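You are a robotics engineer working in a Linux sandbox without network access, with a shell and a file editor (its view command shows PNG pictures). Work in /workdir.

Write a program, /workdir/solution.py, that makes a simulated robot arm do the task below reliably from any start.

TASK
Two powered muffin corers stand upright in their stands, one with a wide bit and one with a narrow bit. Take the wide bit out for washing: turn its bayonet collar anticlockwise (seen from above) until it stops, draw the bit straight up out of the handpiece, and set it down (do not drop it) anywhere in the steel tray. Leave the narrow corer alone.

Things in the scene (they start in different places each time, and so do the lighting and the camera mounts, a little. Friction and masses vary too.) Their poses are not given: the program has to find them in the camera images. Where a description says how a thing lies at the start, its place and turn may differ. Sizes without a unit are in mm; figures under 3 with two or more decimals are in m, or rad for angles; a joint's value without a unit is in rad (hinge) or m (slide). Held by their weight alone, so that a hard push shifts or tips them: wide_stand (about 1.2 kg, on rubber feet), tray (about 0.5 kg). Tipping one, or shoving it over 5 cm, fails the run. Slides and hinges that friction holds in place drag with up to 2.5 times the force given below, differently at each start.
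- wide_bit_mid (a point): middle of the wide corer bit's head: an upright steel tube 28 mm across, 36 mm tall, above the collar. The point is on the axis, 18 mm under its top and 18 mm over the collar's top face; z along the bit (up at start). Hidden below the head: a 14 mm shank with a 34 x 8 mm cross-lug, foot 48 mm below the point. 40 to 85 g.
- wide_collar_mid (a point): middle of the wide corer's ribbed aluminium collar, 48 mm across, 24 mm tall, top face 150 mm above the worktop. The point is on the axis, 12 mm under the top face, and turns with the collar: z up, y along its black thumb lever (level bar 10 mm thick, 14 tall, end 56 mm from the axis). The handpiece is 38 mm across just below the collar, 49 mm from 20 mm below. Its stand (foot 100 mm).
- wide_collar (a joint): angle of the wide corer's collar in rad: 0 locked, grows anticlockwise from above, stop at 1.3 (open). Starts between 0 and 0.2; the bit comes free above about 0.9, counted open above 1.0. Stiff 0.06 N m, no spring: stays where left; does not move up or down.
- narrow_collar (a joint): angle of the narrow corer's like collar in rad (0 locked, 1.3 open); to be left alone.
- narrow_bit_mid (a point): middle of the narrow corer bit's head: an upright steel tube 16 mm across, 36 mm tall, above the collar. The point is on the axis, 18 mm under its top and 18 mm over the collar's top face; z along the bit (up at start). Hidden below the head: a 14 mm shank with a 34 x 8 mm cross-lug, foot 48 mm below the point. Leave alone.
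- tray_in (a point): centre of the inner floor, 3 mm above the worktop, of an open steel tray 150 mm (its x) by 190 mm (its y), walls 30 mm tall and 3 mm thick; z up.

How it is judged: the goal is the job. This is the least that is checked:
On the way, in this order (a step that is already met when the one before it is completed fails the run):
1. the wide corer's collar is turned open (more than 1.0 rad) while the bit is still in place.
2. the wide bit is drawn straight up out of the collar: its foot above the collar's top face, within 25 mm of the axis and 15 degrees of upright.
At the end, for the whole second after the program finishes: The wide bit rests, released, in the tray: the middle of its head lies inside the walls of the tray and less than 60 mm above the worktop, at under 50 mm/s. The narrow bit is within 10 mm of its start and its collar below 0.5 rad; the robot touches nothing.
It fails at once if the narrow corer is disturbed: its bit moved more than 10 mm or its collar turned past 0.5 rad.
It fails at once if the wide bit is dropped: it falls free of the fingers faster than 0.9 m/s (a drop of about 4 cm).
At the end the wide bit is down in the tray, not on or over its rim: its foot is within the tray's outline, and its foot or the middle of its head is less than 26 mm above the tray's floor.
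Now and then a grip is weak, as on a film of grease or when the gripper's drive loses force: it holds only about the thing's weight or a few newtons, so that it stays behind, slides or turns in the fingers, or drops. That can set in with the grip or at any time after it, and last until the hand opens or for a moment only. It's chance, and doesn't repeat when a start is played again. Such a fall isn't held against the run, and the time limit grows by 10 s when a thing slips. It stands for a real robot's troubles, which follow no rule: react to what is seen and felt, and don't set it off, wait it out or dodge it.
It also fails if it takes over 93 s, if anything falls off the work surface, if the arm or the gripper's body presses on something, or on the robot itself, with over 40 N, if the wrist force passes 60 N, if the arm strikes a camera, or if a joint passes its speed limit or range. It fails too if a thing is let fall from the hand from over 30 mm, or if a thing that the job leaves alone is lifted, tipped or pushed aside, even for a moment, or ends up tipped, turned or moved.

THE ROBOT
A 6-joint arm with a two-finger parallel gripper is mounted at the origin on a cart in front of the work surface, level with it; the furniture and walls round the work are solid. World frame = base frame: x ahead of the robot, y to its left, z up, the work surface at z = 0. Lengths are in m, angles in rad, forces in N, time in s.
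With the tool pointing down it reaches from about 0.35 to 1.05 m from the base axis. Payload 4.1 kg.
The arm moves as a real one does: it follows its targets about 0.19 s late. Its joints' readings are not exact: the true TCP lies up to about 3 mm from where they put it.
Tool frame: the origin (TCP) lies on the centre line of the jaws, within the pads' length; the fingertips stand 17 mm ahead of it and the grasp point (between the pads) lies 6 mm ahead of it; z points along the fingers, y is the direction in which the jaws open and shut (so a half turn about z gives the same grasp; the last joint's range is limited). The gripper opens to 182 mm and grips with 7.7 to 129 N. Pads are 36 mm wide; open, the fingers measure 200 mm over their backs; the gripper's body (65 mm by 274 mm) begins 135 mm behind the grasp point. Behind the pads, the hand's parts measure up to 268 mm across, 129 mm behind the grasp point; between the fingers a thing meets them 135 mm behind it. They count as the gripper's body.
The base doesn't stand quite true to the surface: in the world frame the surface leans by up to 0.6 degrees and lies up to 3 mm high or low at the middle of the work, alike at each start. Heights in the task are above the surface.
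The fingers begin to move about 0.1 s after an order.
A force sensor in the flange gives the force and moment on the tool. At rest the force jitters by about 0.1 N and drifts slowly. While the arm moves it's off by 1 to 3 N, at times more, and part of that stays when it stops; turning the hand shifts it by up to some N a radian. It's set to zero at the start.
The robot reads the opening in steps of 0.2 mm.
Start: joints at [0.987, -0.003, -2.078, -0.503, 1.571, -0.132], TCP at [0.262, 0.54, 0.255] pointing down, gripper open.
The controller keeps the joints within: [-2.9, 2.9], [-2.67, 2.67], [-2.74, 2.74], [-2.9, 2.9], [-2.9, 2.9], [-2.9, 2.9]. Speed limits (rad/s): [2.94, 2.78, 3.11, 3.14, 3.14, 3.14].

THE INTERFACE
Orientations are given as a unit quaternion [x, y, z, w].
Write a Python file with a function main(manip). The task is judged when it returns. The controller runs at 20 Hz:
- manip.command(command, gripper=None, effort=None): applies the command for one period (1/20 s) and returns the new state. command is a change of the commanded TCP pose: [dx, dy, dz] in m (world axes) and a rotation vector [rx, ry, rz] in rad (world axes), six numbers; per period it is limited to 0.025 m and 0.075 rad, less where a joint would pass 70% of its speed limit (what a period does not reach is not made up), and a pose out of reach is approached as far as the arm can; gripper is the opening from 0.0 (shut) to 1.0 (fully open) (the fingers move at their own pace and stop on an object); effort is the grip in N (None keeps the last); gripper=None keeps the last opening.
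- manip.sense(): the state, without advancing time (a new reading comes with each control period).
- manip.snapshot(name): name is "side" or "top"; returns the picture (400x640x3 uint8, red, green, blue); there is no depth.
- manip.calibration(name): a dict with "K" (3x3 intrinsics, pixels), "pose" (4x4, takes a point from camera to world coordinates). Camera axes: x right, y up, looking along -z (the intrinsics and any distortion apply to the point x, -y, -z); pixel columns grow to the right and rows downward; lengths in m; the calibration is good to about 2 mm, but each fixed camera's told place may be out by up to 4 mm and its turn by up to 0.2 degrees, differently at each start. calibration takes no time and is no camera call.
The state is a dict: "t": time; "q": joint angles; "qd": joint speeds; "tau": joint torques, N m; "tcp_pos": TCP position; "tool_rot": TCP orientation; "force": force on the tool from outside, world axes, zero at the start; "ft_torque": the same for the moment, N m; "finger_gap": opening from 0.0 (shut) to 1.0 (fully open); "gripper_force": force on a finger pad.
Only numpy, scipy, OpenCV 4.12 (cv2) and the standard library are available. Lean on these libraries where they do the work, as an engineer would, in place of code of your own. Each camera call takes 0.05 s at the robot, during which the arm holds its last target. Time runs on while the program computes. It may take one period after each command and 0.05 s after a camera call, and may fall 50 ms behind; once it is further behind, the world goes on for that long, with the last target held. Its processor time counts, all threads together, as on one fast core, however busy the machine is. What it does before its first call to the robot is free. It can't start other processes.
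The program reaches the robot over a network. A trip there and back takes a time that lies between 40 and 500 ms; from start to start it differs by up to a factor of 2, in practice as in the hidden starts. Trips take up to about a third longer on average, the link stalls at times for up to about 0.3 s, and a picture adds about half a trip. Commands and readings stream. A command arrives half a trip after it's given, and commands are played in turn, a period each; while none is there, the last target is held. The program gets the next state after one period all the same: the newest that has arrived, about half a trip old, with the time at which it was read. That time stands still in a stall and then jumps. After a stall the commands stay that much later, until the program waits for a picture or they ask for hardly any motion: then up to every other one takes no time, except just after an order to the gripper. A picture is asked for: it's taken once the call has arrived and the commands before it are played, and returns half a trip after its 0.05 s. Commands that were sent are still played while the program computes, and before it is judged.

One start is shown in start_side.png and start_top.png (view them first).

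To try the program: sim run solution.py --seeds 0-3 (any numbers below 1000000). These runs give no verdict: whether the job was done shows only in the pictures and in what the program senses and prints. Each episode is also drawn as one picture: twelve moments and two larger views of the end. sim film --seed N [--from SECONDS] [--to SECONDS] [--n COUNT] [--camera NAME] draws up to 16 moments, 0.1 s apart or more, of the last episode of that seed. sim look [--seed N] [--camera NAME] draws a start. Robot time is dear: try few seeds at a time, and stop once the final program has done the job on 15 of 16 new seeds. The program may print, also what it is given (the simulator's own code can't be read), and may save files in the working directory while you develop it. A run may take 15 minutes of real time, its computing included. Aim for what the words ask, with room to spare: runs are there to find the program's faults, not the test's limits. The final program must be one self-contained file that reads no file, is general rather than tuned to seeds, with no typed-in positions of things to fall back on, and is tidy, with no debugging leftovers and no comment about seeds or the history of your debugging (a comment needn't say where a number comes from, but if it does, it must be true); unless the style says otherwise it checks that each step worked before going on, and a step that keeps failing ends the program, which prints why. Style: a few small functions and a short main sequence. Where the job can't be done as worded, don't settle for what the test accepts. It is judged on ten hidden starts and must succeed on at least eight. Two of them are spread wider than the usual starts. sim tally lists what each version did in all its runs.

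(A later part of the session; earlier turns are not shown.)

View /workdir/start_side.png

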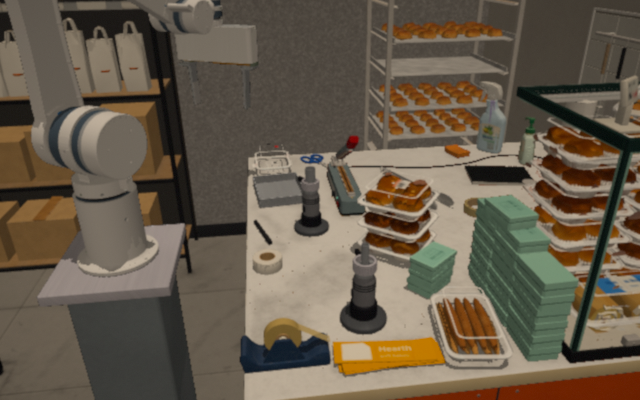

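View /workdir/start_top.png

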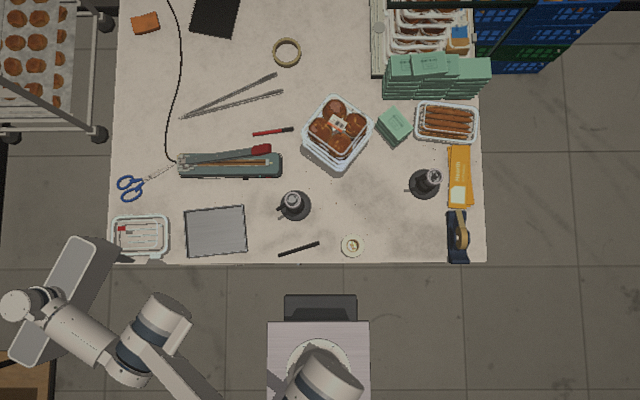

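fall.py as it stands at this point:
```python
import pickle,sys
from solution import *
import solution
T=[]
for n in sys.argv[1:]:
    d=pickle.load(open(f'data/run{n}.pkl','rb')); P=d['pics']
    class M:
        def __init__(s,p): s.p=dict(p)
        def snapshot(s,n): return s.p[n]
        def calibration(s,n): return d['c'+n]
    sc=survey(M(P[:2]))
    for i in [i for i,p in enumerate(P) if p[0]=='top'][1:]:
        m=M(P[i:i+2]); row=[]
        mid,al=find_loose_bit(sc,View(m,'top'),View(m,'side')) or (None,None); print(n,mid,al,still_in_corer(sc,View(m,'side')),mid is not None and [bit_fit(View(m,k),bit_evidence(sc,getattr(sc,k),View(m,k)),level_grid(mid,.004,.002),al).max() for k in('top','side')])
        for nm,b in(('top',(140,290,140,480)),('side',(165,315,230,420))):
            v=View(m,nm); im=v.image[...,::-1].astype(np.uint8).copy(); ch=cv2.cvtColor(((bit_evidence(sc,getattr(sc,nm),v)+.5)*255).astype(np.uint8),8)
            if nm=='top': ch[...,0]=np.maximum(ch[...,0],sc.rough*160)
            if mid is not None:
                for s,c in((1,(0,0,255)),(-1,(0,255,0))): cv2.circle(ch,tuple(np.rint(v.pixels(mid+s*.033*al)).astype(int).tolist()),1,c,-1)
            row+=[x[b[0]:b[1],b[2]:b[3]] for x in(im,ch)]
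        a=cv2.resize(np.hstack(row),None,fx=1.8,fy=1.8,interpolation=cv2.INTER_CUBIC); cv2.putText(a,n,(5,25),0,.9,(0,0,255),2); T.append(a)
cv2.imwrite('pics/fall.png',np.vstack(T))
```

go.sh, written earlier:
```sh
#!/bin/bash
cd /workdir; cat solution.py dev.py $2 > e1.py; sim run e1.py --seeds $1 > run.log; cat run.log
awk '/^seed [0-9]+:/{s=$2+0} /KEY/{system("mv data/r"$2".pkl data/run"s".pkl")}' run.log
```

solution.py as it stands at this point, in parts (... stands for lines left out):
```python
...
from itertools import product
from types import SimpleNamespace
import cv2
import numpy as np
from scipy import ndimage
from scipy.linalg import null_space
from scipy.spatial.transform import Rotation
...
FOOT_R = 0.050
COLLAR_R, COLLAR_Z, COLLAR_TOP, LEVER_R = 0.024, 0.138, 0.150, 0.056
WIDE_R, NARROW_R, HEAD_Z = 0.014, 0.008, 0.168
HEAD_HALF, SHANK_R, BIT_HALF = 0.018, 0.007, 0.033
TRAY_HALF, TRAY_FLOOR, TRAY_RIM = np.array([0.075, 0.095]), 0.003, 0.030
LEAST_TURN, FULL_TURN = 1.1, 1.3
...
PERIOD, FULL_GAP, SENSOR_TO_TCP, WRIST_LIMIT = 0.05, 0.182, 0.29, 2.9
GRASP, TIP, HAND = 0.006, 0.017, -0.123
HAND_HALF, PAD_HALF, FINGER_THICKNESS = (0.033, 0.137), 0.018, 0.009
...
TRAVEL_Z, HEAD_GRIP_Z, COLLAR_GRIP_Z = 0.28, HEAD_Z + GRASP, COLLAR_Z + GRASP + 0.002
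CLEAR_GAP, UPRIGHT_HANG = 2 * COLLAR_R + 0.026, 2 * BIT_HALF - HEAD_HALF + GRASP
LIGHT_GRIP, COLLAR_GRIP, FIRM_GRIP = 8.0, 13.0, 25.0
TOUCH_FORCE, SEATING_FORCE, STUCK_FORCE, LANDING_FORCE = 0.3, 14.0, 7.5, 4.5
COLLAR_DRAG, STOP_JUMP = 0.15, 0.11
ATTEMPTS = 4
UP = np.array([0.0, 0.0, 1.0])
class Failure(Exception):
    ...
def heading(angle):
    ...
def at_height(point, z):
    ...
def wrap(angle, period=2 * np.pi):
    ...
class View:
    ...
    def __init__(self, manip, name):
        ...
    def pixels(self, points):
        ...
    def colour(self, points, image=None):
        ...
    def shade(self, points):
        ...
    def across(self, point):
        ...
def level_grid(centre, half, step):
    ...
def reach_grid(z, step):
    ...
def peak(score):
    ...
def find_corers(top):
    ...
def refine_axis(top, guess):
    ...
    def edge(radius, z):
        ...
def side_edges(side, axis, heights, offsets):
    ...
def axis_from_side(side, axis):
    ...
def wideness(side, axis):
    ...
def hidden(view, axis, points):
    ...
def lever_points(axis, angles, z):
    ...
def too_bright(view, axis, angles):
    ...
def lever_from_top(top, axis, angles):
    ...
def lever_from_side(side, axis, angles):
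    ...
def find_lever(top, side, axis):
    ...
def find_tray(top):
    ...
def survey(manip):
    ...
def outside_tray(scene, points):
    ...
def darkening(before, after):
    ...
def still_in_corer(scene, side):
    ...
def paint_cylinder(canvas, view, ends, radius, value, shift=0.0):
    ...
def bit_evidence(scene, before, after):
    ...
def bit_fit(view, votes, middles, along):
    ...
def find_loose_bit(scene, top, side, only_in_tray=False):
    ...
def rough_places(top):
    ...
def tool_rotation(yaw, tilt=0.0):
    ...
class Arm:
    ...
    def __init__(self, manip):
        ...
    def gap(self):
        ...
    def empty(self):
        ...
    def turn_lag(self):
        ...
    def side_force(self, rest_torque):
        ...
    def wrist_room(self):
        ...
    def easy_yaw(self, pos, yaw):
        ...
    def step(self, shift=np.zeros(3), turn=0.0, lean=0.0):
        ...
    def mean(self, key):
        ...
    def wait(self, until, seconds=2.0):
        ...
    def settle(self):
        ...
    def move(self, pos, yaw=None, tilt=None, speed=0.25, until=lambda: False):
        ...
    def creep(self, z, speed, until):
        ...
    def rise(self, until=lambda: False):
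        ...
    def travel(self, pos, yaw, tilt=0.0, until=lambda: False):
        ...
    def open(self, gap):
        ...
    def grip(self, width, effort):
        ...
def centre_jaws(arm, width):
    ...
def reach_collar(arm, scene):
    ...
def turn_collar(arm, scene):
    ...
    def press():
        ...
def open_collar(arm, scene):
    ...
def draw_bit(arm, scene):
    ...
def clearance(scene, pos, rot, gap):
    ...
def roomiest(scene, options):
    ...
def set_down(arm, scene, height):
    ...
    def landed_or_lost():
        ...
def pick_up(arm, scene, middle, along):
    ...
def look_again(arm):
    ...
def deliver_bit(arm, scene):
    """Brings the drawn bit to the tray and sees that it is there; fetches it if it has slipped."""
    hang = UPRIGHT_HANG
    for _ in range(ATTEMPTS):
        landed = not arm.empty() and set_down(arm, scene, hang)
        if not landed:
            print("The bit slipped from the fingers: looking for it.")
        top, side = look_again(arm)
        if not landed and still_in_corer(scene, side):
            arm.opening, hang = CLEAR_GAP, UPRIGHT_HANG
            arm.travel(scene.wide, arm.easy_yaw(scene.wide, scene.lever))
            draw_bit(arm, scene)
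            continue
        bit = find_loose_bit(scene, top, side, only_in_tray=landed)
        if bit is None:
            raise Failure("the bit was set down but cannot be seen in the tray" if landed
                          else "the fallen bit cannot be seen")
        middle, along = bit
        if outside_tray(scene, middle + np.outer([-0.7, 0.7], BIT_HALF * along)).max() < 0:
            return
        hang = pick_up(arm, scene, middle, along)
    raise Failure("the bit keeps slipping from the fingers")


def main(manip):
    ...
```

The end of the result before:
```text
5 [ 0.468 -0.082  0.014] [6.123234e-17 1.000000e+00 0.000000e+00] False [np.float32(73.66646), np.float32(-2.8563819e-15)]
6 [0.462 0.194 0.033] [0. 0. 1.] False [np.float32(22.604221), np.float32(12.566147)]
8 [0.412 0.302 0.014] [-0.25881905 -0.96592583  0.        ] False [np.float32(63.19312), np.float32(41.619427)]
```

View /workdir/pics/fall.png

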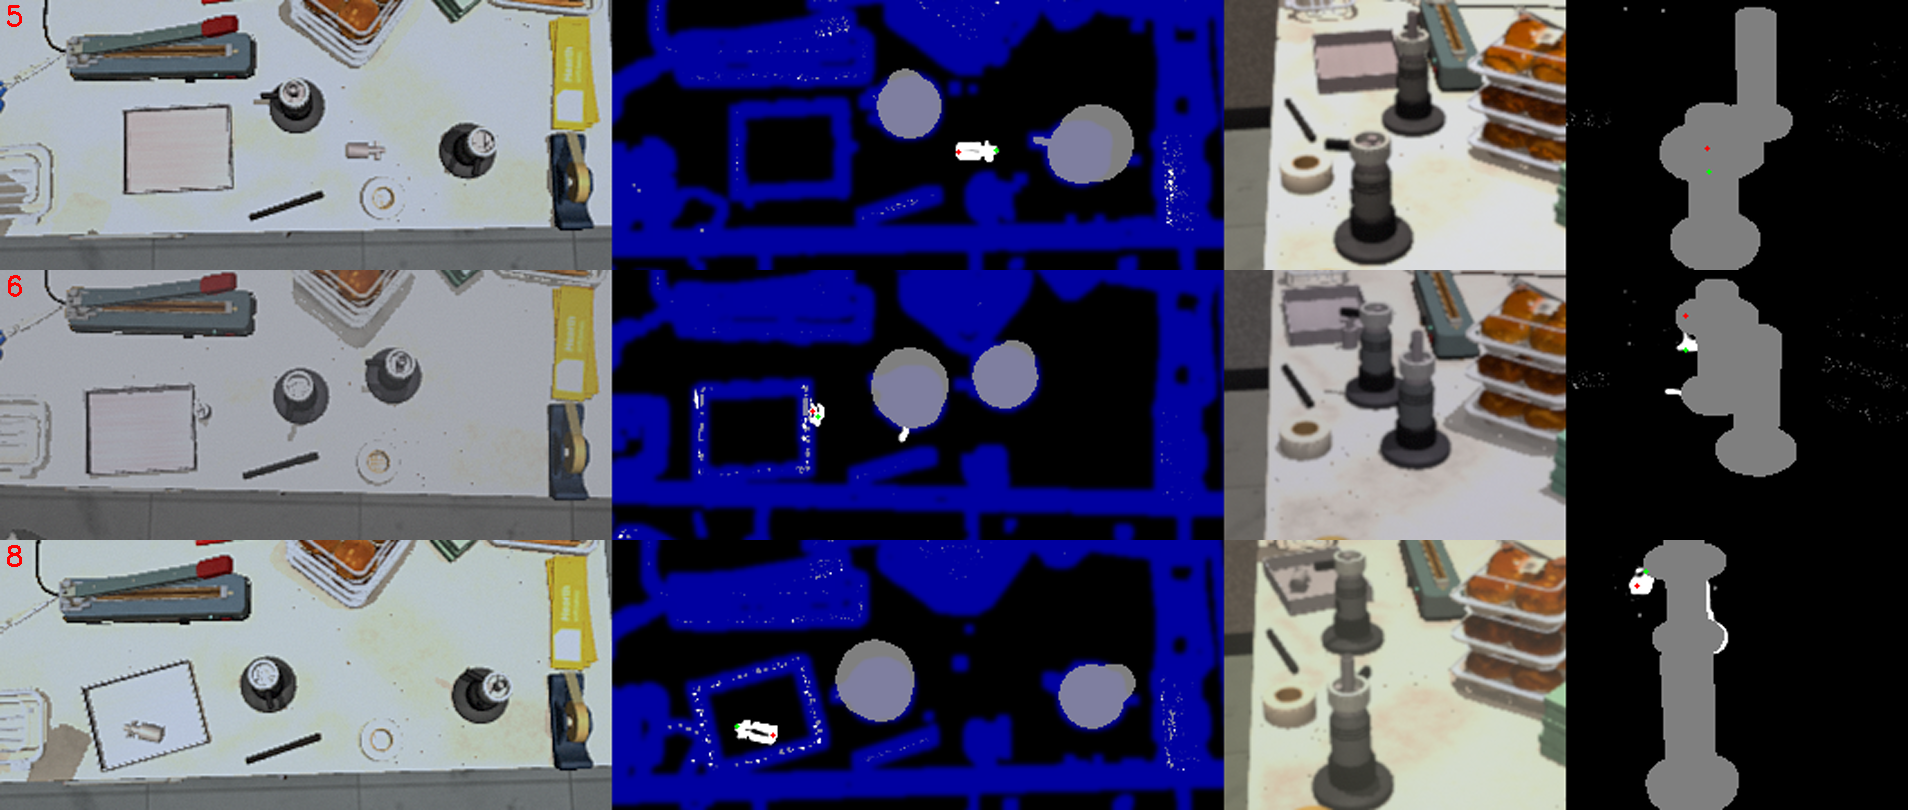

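```bash
cd /workdir; sed -i 's/        if outside_tray(scene, middle + np.outer/        if landed or outside_tray(scene, middle + np.outer/' solution.py; ./go.sh 6,7,20,23 f_drop.py; python3 fall.py $(awk '/^seed [0-9]+: ran/{print $2+0}' run.log)
```

View /workdir/pics/fall.png

```text
seed 6: ran (61.11 s, 0.98 s of it while the program computed)
  peaks (forces smoothed over 0.04 s; joint_speed as a share of its limit): {'wrist_N': 27.25, 'joint_speed': 0.42}
  printed:
    HARNESS pose (array([0.432, 0.304, 0.057]), np.float64(-0.26179938779914935), np.float64(0.0), 0.05135195432586737) (np.float64(0.12765625817214235), np.float64(0.0))
    HARNESS drop at [0.48241501 0.08893373 0.28      ]
    The bit slipped from the fingers: looking for it.
    HARNESS found (array([0.466, 0.184, 0.033]), array([0., 0., 1.]))
    HARNESS pose (array([0.46275923, 0.18474247, 0.057     ]), np.float64(0.7853981633974483), 0, 0.074) (np.float64(0.030009081307784048), np.float64(0.0))
    HARNESS pose (array([0.432, 0.304, 0.06 ]), np.float64(0.7853981633974483), np.float64(0.0), 0.03860316205533597) (np.float64(0.13229617723780016), np.float64(0.0))
    HARNESS found (array([0.438, 0.304, 0.033]), array([0., 0., 1.]))
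    The wide bit is in the tray.
    KEY 85471
seed 7: ran (61.55 s, 0.74 s of it while the program computed)
  peaks (forces smoothed over 0.04 s; joint_speed as a share of its limit): {'wrist_N': 26.03, 'joint_speed': 0.7}
  printed:
    HARNESS pose (array([0.452, 0.332, 0.057]), np.float64(-0.2617993877991496), np.float64(0.0), 0.05158375054896794) (np.float64(0.16352949894265936), np.float64(0.0))
    HARNESS drop at [ 0.48680135 -0.17525322  0.28      ]
    The bit slipped from the fingers: looking for it.
    HARNESS found (array([ 0.456, -0.048,  0.014]), array([ 0.96592583, -0.25881905,  0.        ]))
    HARNESS pose (array([ 0.44728846, -0.06106302,  0.02723202]), np.float64(1.308996938995746), -0.3, 0.10200000000000001) (np.float64(0.011236290030447606), np.float64(0.030731620267033577))
    HARNESS pose (array([0.452     , 0.332     , 0.03023202]), np.float64(0.0), np.float64(-0.30000000000000004), 0.08890294246815986) (np.float64(0.03573064685502689), np.float64(7.832565461285412e-05))
    Stopped: the arm does not reach its target.
    KEY 63185
seed 20: ran (64.7 s, 0.97 s of it while the program computed)
  peaks (forces smoothed over 0.04 s; joint_speed as a share of its limit): {'wrist_N': 31.07, 'joint_speed': 0.42}
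  printed:
    HARNESS pose (array([0.436, 0.248, 0.057]), np.float64(-0.5235987755982989), np.float64(0.0), 0.05135195432586737) (np.float64(0.07629177783159752), np.float64(0.0))
    HARNESS drop at [ 0.48144335 -0.25247573  0.28      ]
    The bit slipped from the fingers: looking for it.
    HARNESS found (array([ 0.5  , -0.106,  0.014]), array([-0.25881905, -0.96592583,  0.        ]))
    HARNESS pose (array([ 0.4941595 , -0.10431372,  0.023     ]), np.float64(-1.8325957145940461), 0, 0.064) (np.float64(0.04782439134004154), np.float64(0.0523562204092741))
    HARNESS pose (array([0.436, 0.248, 0.026]), np.float64(-1.047197551196598), np.float64(0.0), 0.052279139218269655) (np.float64(0.03272597456827864), np.float64(0.00011429638107074425))
    HARNESS found (array([0.454, 0.244, 0.014]), array([-0.5      ,  0.8660254,  0.       ]))
    The wide bit is in the tray.
    KEY 98855
seed 23: ran (38.01 s, 0.74 s of it while the program computed)
  peaks (forces smoothed over 0.04 s; joint_speed as a share of its limit): {'wrist_N': 31.97, 'joint_speed': 0.42}
  printed:
    HARNESS pose (array([0.472, 0.236, 0.057]), np.float64(-0.5235987755982989), np.float64(0.0), 0.05158375054896794) (np.float64(0.14859826545539587), np.float64(0.0))
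    HARNESS drop at [0.53651318 0.11150708 0.28      ]
    The bit slipped from the fingers: looking for it.
    HARNESS found (array([0.422, 0.176, 0.014]), array([1., 0., 0.]))
    The wide bit is in the tray.
    KEY 70641
seed 6 drawn, picture: /workdir/pics/film_53_6.png
seed 7 drawn, picture: /workdir/pics/film_53_7.png
seed 20 drawn, picture: /workdir/pics/film_53_20.png
seed 23 drawn, picture: /workdir/pics/film_53_23.png
4 run
6 [0.466 0.184 0.033] [0. 0. 1.] False [np.float32(23.08876), np.float32(15.424689)]
6 [0.438 0.304 0.033] [0. 0. 1.] False [np.float32(24.918703), np.float32(24.34329)]
7 [ 0.456 -0.048  0.014] [ 0.96592583 -0.25881905  0.        ] False [np.float32(74.13084), np.float32(52.161835)]
20 [ 0.5   -0.106  0.014] [-0.25881905 -0.96592583  0.        ] False [np.float32(84.89709), np.float32(9.748646e-15)]
20 [0.454 0.244 0.014] [-0.5        0.8660254  0.       ] False [np.float32(66.57459), np.float32(-6.5124407)]
23 [0.422 0.176 0.014] [1. 0. 0.] False [np.float32(77.35539), np.float32(-25.811848)]
```

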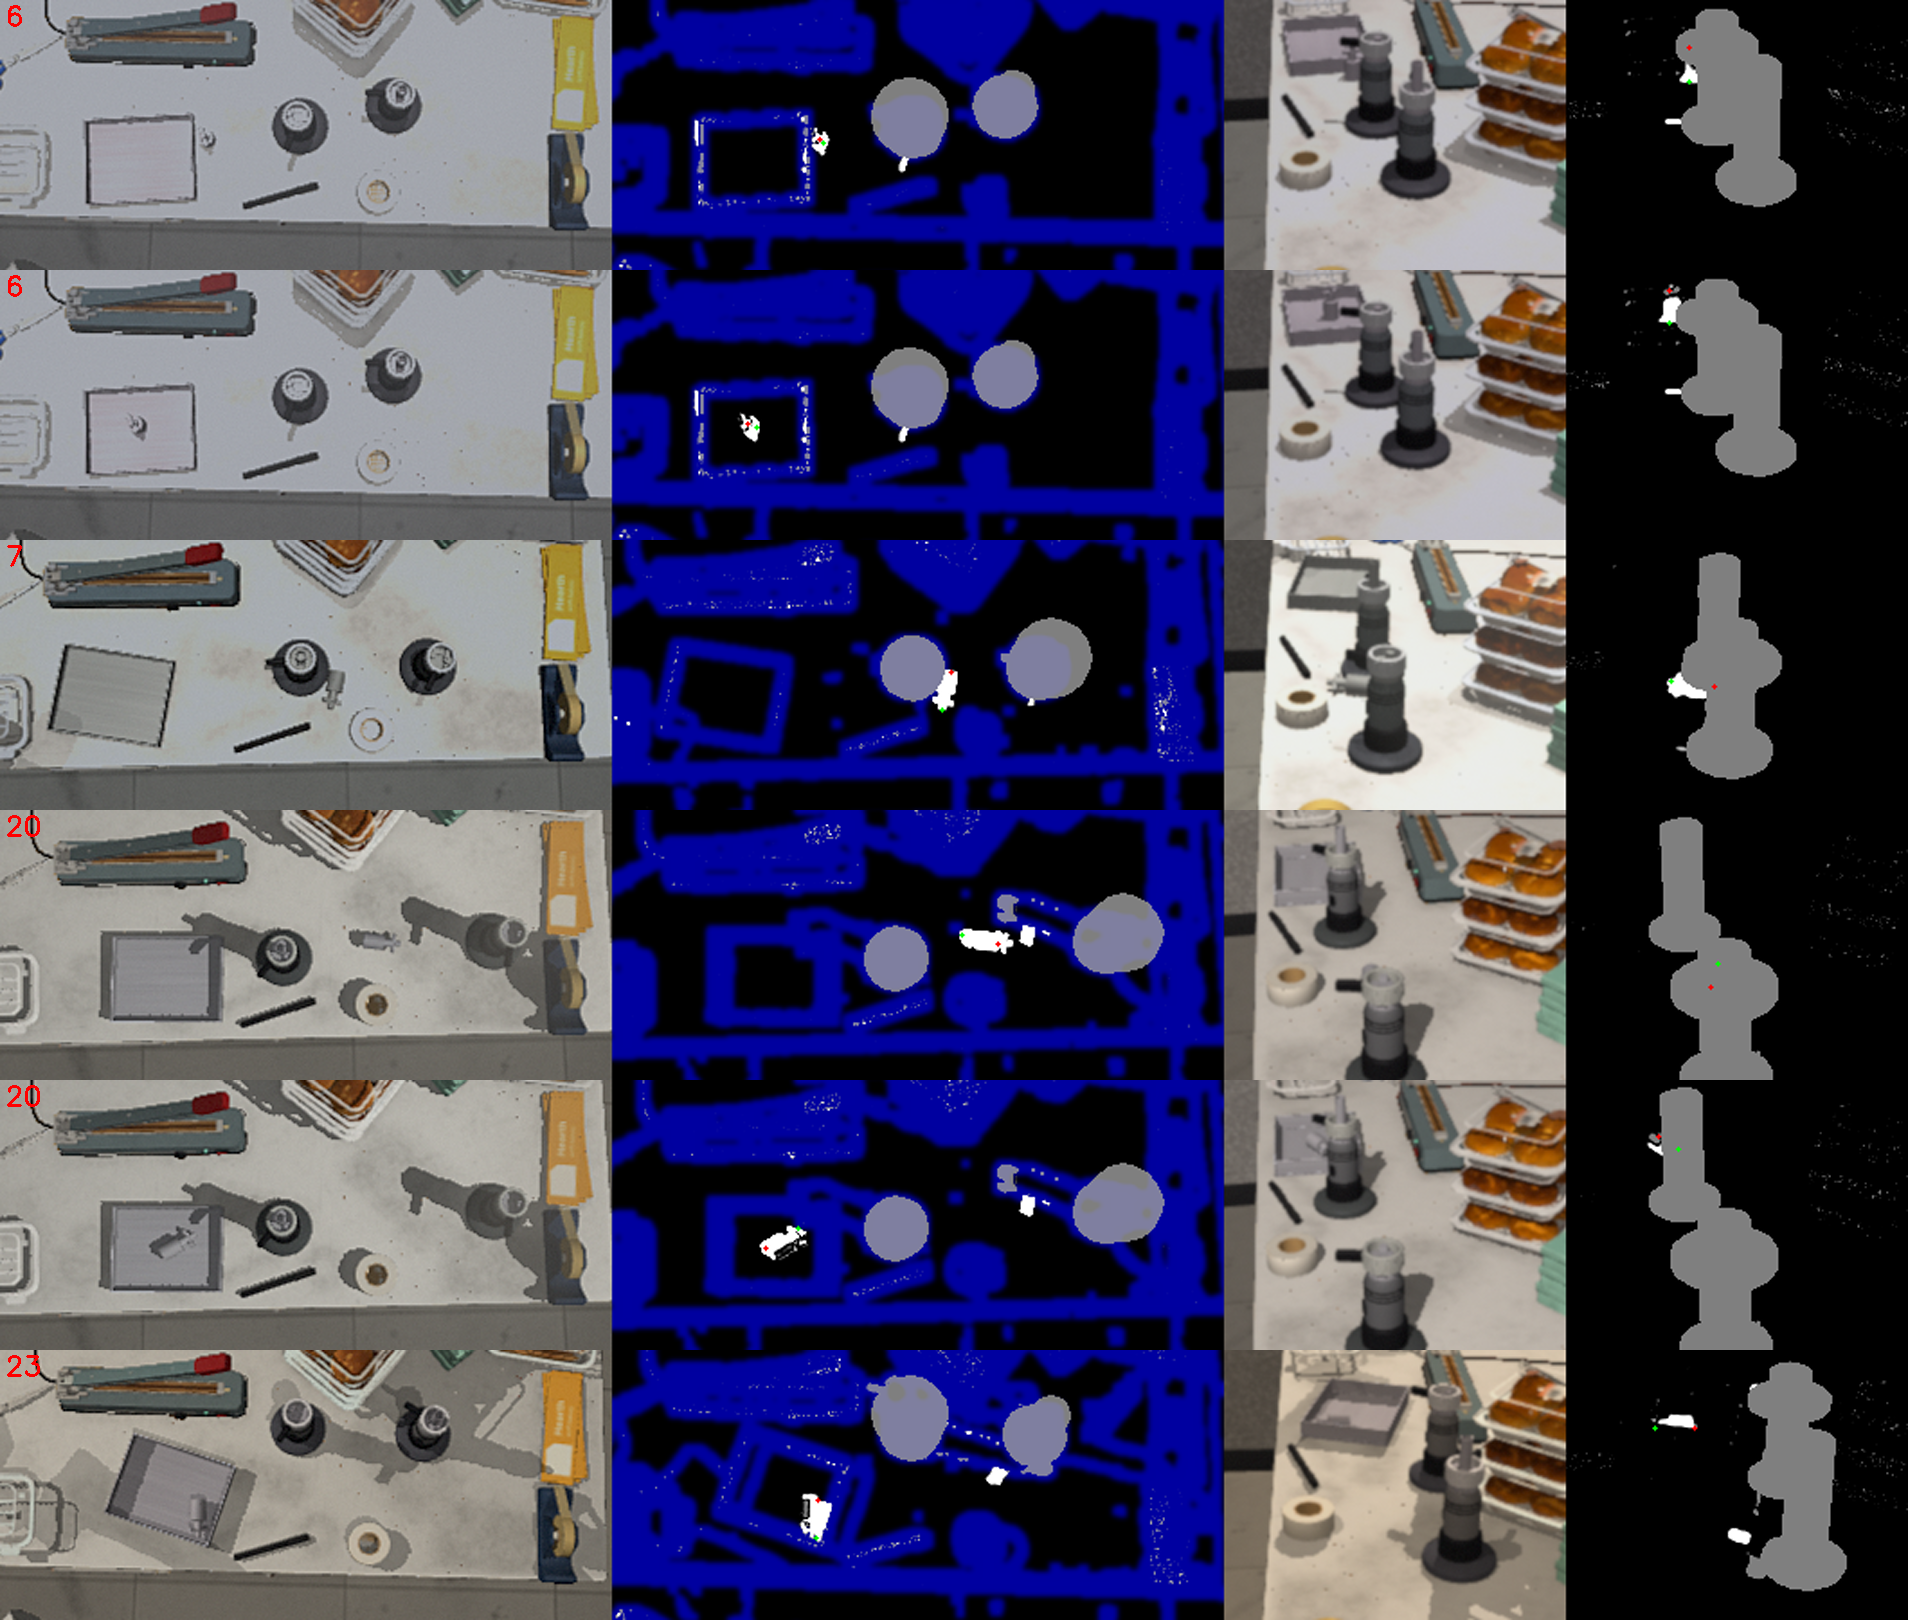

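```bash
cd /workdir; python3 - <<'E'
import pickle,numpy as np
np.set_printoptions(suppress=True,linewidth=200)
L=pickle.load(open('data/run7.pkl','rb'))['log']
for ph,fn,p,y,o,s in L[::6]:
    if 41<s['t']<59: print('%.1f'%s['t'],ph,fn,p.round(3),((s['tcp_pos']-p)*1e3).round(),s['q'].round(2),np.abs(s['qd']).max().round(2),round(s['finger_gap']*182))
for n in (0,1,2,3,4,5,6,8,20,23):
    L=pickle.load(open(f'data/run{n}.pkl','rb'))['log']; Q=np.array([l[5]['q'] for l in L]); print(n,Q.min(0).round(2),Q.max(0).round(2))
E
```

```text
41.1 pick_up move [0.262 0.539 0.277] [ -0.   1. -21.] [ 0.99 -0.   -2.08 -0.51  1.57 -0.13] 0.0 182
41.4 pick_up move [0.265 0.529 0.28 ] [ -4.  11. -25.] [ 0.99 -0.   -2.08 -0.51  1.57 -0.13] 0.0 181
41.7 pick_up move [0.281 0.479 0.28 ] [-18.  62. -14.] [ 0.99 -0.01 -2.06 -0.48  1.57 -0.13] 0.19 112
42.0 pick_up move [0.305 0.399 0.28 ] [-43. 141.   2.] [ 0.99 -0.03 -2.04 -0.44  1.57 -0.13] 0.06 102
42.3 pick_up move [0.336 0.3   0.28 ] [-68. 214.   2.] [ 0.95 -0.08 -2.09 -0.45  1.57 -0.18] 0.29 102
42.6 pick_up move [0.368 0.195 0.28 ] [-79. 254.   1.] [ 0.84 -0.21 -2.22 -0.48  1.59 -0.31] 0.56 102
42.8 pick_up move [0.399 0.095 0.28 ] [-90. 290.   2.] [ 0.71 -0.34 -2.32 -0.48  1.61 -0.46] 0.79 102
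43.2 pick_up move [0.425 0.011 0.28 ] [-77. 259.   4.] [ 0.41 -0.53 -2.44 -0.44  1.67 -0.8 ] 1.12 102
43.4 pick_up move [ 0.442 -0.045  0.28 ] [-75. 253.   4.] [ 0.22 -0.6  -2.47 -0.4   1.71 -1.  ] 1.18 102
43.7 pick_up move [ 0.447 -0.061  0.279] [-50. 157.  -1.] [-0.12 -0.63 -2.47 -0.32  1.79 -1.38] 1.02 102
44.1 pick_up move [ 0.447 -0.061  0.236] [-25.  76.  42.] [-0.34 -0.55 -2.42 -0.28  1.83 -1.63] 0.56 102
44.3 pick_up move [ 0.447 -0.061  0.16 ] [-10.  27. 119.] [-0.46 -0.48 -2.37 -0.27  1.85 -1.77] 0.37 102
44.7 pick_up move [ 0.447 -0.061  0.091] [ -1.   2. 188.] [-0.51 -0.43 -2.33 -0.26  1.86 -1.82] 0.08 102
45.0 pick_up wait [ 0.447 -0.061  0.067] [  4.  -1. 178.] [-0.51 -0.37 -2.39 -0.38  1.86 -1.83] 0.67 102
45.3 pick_up wait [ 0.447 -0.061  0.067] [  5.  -2. 104.] [-0.51 -0.23 -2.51 -0.64  1.86 -1.83] 1.01 102
45.6 pick_up wait [ 0.447 -0.061  0.067] [ 4. -1. 31.] [-0.51 -0.01 -2.59 -0.93  1.86 -1.83] 0.77 102
45.8 pick_up wait [ 0.447 -0.061  0.067] [2. 0. 4.] [-0.51  0.08 -2.61 -1.04  1.86 -1.83] 0.21 102
46.2 pick_up wait [ 0.447 -0.061  0.067] [1. 0. 2.] [-0.51  0.09 -2.62 -1.07  1.86 -1.83] 0.01 102
46.4 pick_up mean [ 0.447 -0.061  0.067] [ 1. -0.  1.] [-0.51  0.09 -2.62 -1.07  1.86 -1.83] 0.01 102
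46.8 pick_up creep [ 0.447 -0.061  0.063] [ 0. -0.  5.] [-0.51  0.1  -2.62 -1.07  1.86 -1.83] 0.0 102
47.1 pick_up creep [ 0.447 -0.061  0.057] [ 0. -0. 11.] [-0.51  0.1  -2.62 -1.07  1.86 -1.83] 0.0 102
47.4 pick_up creep [ 0.447 -0.061  0.051] [ 1. -0. 16.] [-0.51  0.1  -2.62 -1.07  1.86 -1.83] 0.06 102
47.6 pick_up creep [ 0.447 -0.061  0.045] [ 0. -0. 18.] [-0.51  0.11 -2.62 -1.09  1.86 -1.83] 0.08 102
48.0 pick_up creep [ 0.447 -0.061  0.039] [ 0. -0. 17.] [-0.51  0.14 -2.62 -1.12  1.86 -1.83] 0.09 102
48.3 pick_up creep [ 0.447 -0.061  0.033] [ 0. -0. 17.] [-0.51  0.17 -2.63 -1.15  1.86 -1.83] 0.09 102
48.6 pick_up creep [ 0.447 -0.061  0.027] [ 0. -0. 18.] [-0.51  0.19 -2.63 -1.17  1.86 -1.83] 0.09 102
48.9 pick_up wait [ 0.447 -0.061  0.027] [ 0. -0. 12.] [-0.51  0.22 -2.63 -1.2   1.86 -1.83] 0.09 102
49.2 pick_up wait [ 0.447 -0.061  0.027] [ 0. -0.  5.] [-0.51  0.25 -2.63 -1.23  1.86 -1.83] 0.09 102
49.5 pick_up wait [ 0.447 -0.061  0.027] [-0.  0.  1.] [-0.51  0.27 -2.63 -1.25  1.86 -1.83] 0.03 102
49.8 pick_up grip [ 0.447 -0.061  0.027] [ 0. -0.  1.] [-0.51  0.27 -2.63 -1.25  1.86 -1.83] 0.0 102
50.0 pick_up wait [ 0.447 -0.061  0.027] [ 0. -0.  1.] [-0.51  0.27 -2.63 -1.25  1.86 -1.83] 0.0 102
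50.4 pick_up wait [ 0.447 -0.061  0.027] [ 0. -0.  1.] [-0.51  0.27 -2.63 -1.25  1.86 -1.83] 0.0 101
50.7 pick_up wait [ 0.447 -0.061  0.027] [0. 0. 1.] [-0.51  0.27 -2.63 -1.25  1.86 -1.83] 0.01 92
51.0 set_down move [ 0.447 -0.061  0.028] [0. 1. 0.] [-0.51  0.27 -2.63 -1.25  1.86 -1.83] 0.0 65
51.3 set_down move [ 0.447 -0.061  0.055] [  0.   1. -27.] [-0.51  0.27 -2.63 -1.25  1.86 -1.83] 0.0 65
51.6 set_down move [ 0.447 -0.061  0.11 ] [  0.   1. -82.] [-0.51  0.27 -2.63 -1.25  1.86 -1.83] 0.0 65
51.9 set_down move [ 0.447 -0.061  0.176] [  -1.    2. -146.] [-0.51  0.25 -2.63 -1.24  1.86 -1.83] 0.32 65
52.1 set_down move [ 0.447 -0.061  0.236] [  -6.    4. -188.] [-0.51  0.16 -2.63 -1.14  1.86 -1.83] 0.63 65
52.5 set_down move [ 0.447 -0.061  0.274] [  -5.    4. -151.] [-0.51 -0.12 -2.57 -0.79  1.86 -1.83] 0.91 65
52.7 set_down move [ 0.447 -0.051  0.28 ] [  -4.   -7. -111.] [-0.51 -0.25 -2.51 -0.61  1.86 -1.83] 0.83 65
53.0 set_down move [0.448 0.015 0.28 ] [ -4. -73. -51.] [-0.51 -0.36 -2.42 -0.4   1.86 -1.83] 0.53 65
53.3 set_down move [0.449 0.117 0.28 ] [  -4. -176.  -14.] [-0.51 -0.41 -2.35 -0.29  1.86 -1.83] 0.25 65
53.7 set_down move [0.451 0.225 0.28 ] [  -1. -267.    4.] [-0.47 -0.45 -2.35 -0.29  1.86 -1.7 ] 0.95 65
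53.9 set_down move [0.452 0.306 0.28 ] [  -2. -313.    4.] [-0.39 -0.49 -2.4  -0.36  1.86 -1.49] 1.55 65
54.3 set_down move [0.452 0.332 0.279] [   1. -212.    8.] [-0.04 -0.52 -2.52 -0.67  1.77 -0.71] 2.18 65
54.5 set_down move [0.452 0.332 0.249] [  -4. -120.   29.] [ 0.26 -0.4  -2.52 -0.84  1.61 -0.12] 1.98 65
54.8 set_down move [0.452 0.332 0.19 ] [ -3. -41.  89.] [ 0.48 -0.26 -2.43 -0.87  1.48  0.33] 1.14 65
55.2 set_down move [0.452 0.332 0.125] [ -1.  -7. 152.] [ 0.56 -0.19 -2.38 -0.88  1.42  0.51] 0.21 65
55.5 set_down move [0.452 0.332 0.077] [  4.  -5. 171.] [ 0.56 -0.12 -2.41 -0.99  1.42  0.52] 0.59 65
55.8 set_down wait [0.452 0.332 0.066] [  4.  -5. 127.] [ 0.56  0.02 -2.47 -1.19  1.42  0.52] 0.82 65
56.1 set_down wait [0.452 0.332 0.066] [ 4. -5. 54.] [ 0.56  0.26 -2.52 -1.47  1.42  0.52] 0.72 65
56.3 set_down wait [0.452 0.332 0.066] [ 3. -6. 24.] [ 0.56  0.36 -2.52 -1.58  1.42  0.52] 0.51 65
56.7 set_down wait [0.452 0.332 0.066] [ 2. -7.  2.] [ 0.56  0.45 -2.53 -1.66  1.42  0.52] 0.03 65
57.0 set_down wait [0.452 0.332 0.066] [ 1. -7.  2.] [ 0.56  0.45 -2.53 -1.67  1.42  0.52] 0.01 65
57.3 set_down wait [0.452 0.332 0.066] [ 0. -7.  1.] [ 0.56  0.45 -2.53 -1.67  1.42  0.52] 0.0 65
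57.6 set_down wait [0.452 0.332 0.066] [ 0. -7.  1.] [ 0.56  0.45 -2.53 -1.67  1.42  0.52] 0.0 65
57.8 set_down wait [0.452 0.332 0.066] [ 0. -7.  1.] [ 0.56  0.45 -2.53 -1.67  1.42  0.52] 0.0 65
58.2 set_down wait [0.452 0.332 0.066] [ 0. -7.  1.] [ 0.56  0.45 -2.53 -1.67  1.42  0.52] 0.0 65
58.5 set_down wait [0.452 0.332 0.066] [ 0. -7.  1.] [ 0.56  0.45 -2.53 -1.67  1.42  0.52] 0.0 65
58.8 set_down wait [0.452 0.332 0.066] [ 0. -7.  1.] [ 0.56  0.45 -2.53 -1.67  1.42  0.52] 0.0 65
0 [-0.06 -0.27 -2.4  -1.14  1.57 -0.13] [ 0.99  0.3  -2.04 -0.4   1.57  1.97]
1 [-0.68 -0.57 -2.5  -1.18  1.57 -1.16] [ 0.99  0.25 -2.04 -0.26  1.57  0.41]
2 [-0.06 -0.39 -2.49 -1.12  1.57 -0.13] [ 0.99  0.29 -2.04 -0.36  1.57  1.79]
3 [-0.63 -0.54 -2.46 -1.17  1.57 -0.87] [ 0.99  0.27 -2.04 -0.29  1.57  0.7 ]
4 [-0.11 -0.4  -2.48 -1.16  1.57 -0.13] [ 0.99  0.28 -2.04 -0.35  1.57  1.71]
5 [-0.67 -0.62 -2.58 -1.34  1.57 -0.41] [ 0.99  0.39 -2.04 -0.24  1.57  1.23]
6 [-0.1  -0.37 -2.51 -1.17  1.57 -0.56] [ 0.99  0.27 -2.04 -0.36  1.57  1.57]
8 [ 0.01 -0.36 -2.48 -0.85  1.57 -0.3 ] [ 0.99 -0.   -2.04 -0.37  1.57  1.27]
20 [-0.72 -0.6  -2.51 -1.29  1.57 -0.52] [ 0.99  0.36 -2.04 -0.25  1.57  1.47]
23 [-0.11 -0.26 -2.27 -0.83  1.57 -0.13] [ 0.99  0.15 -2.04 -0.4   1.57  1.71]
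```

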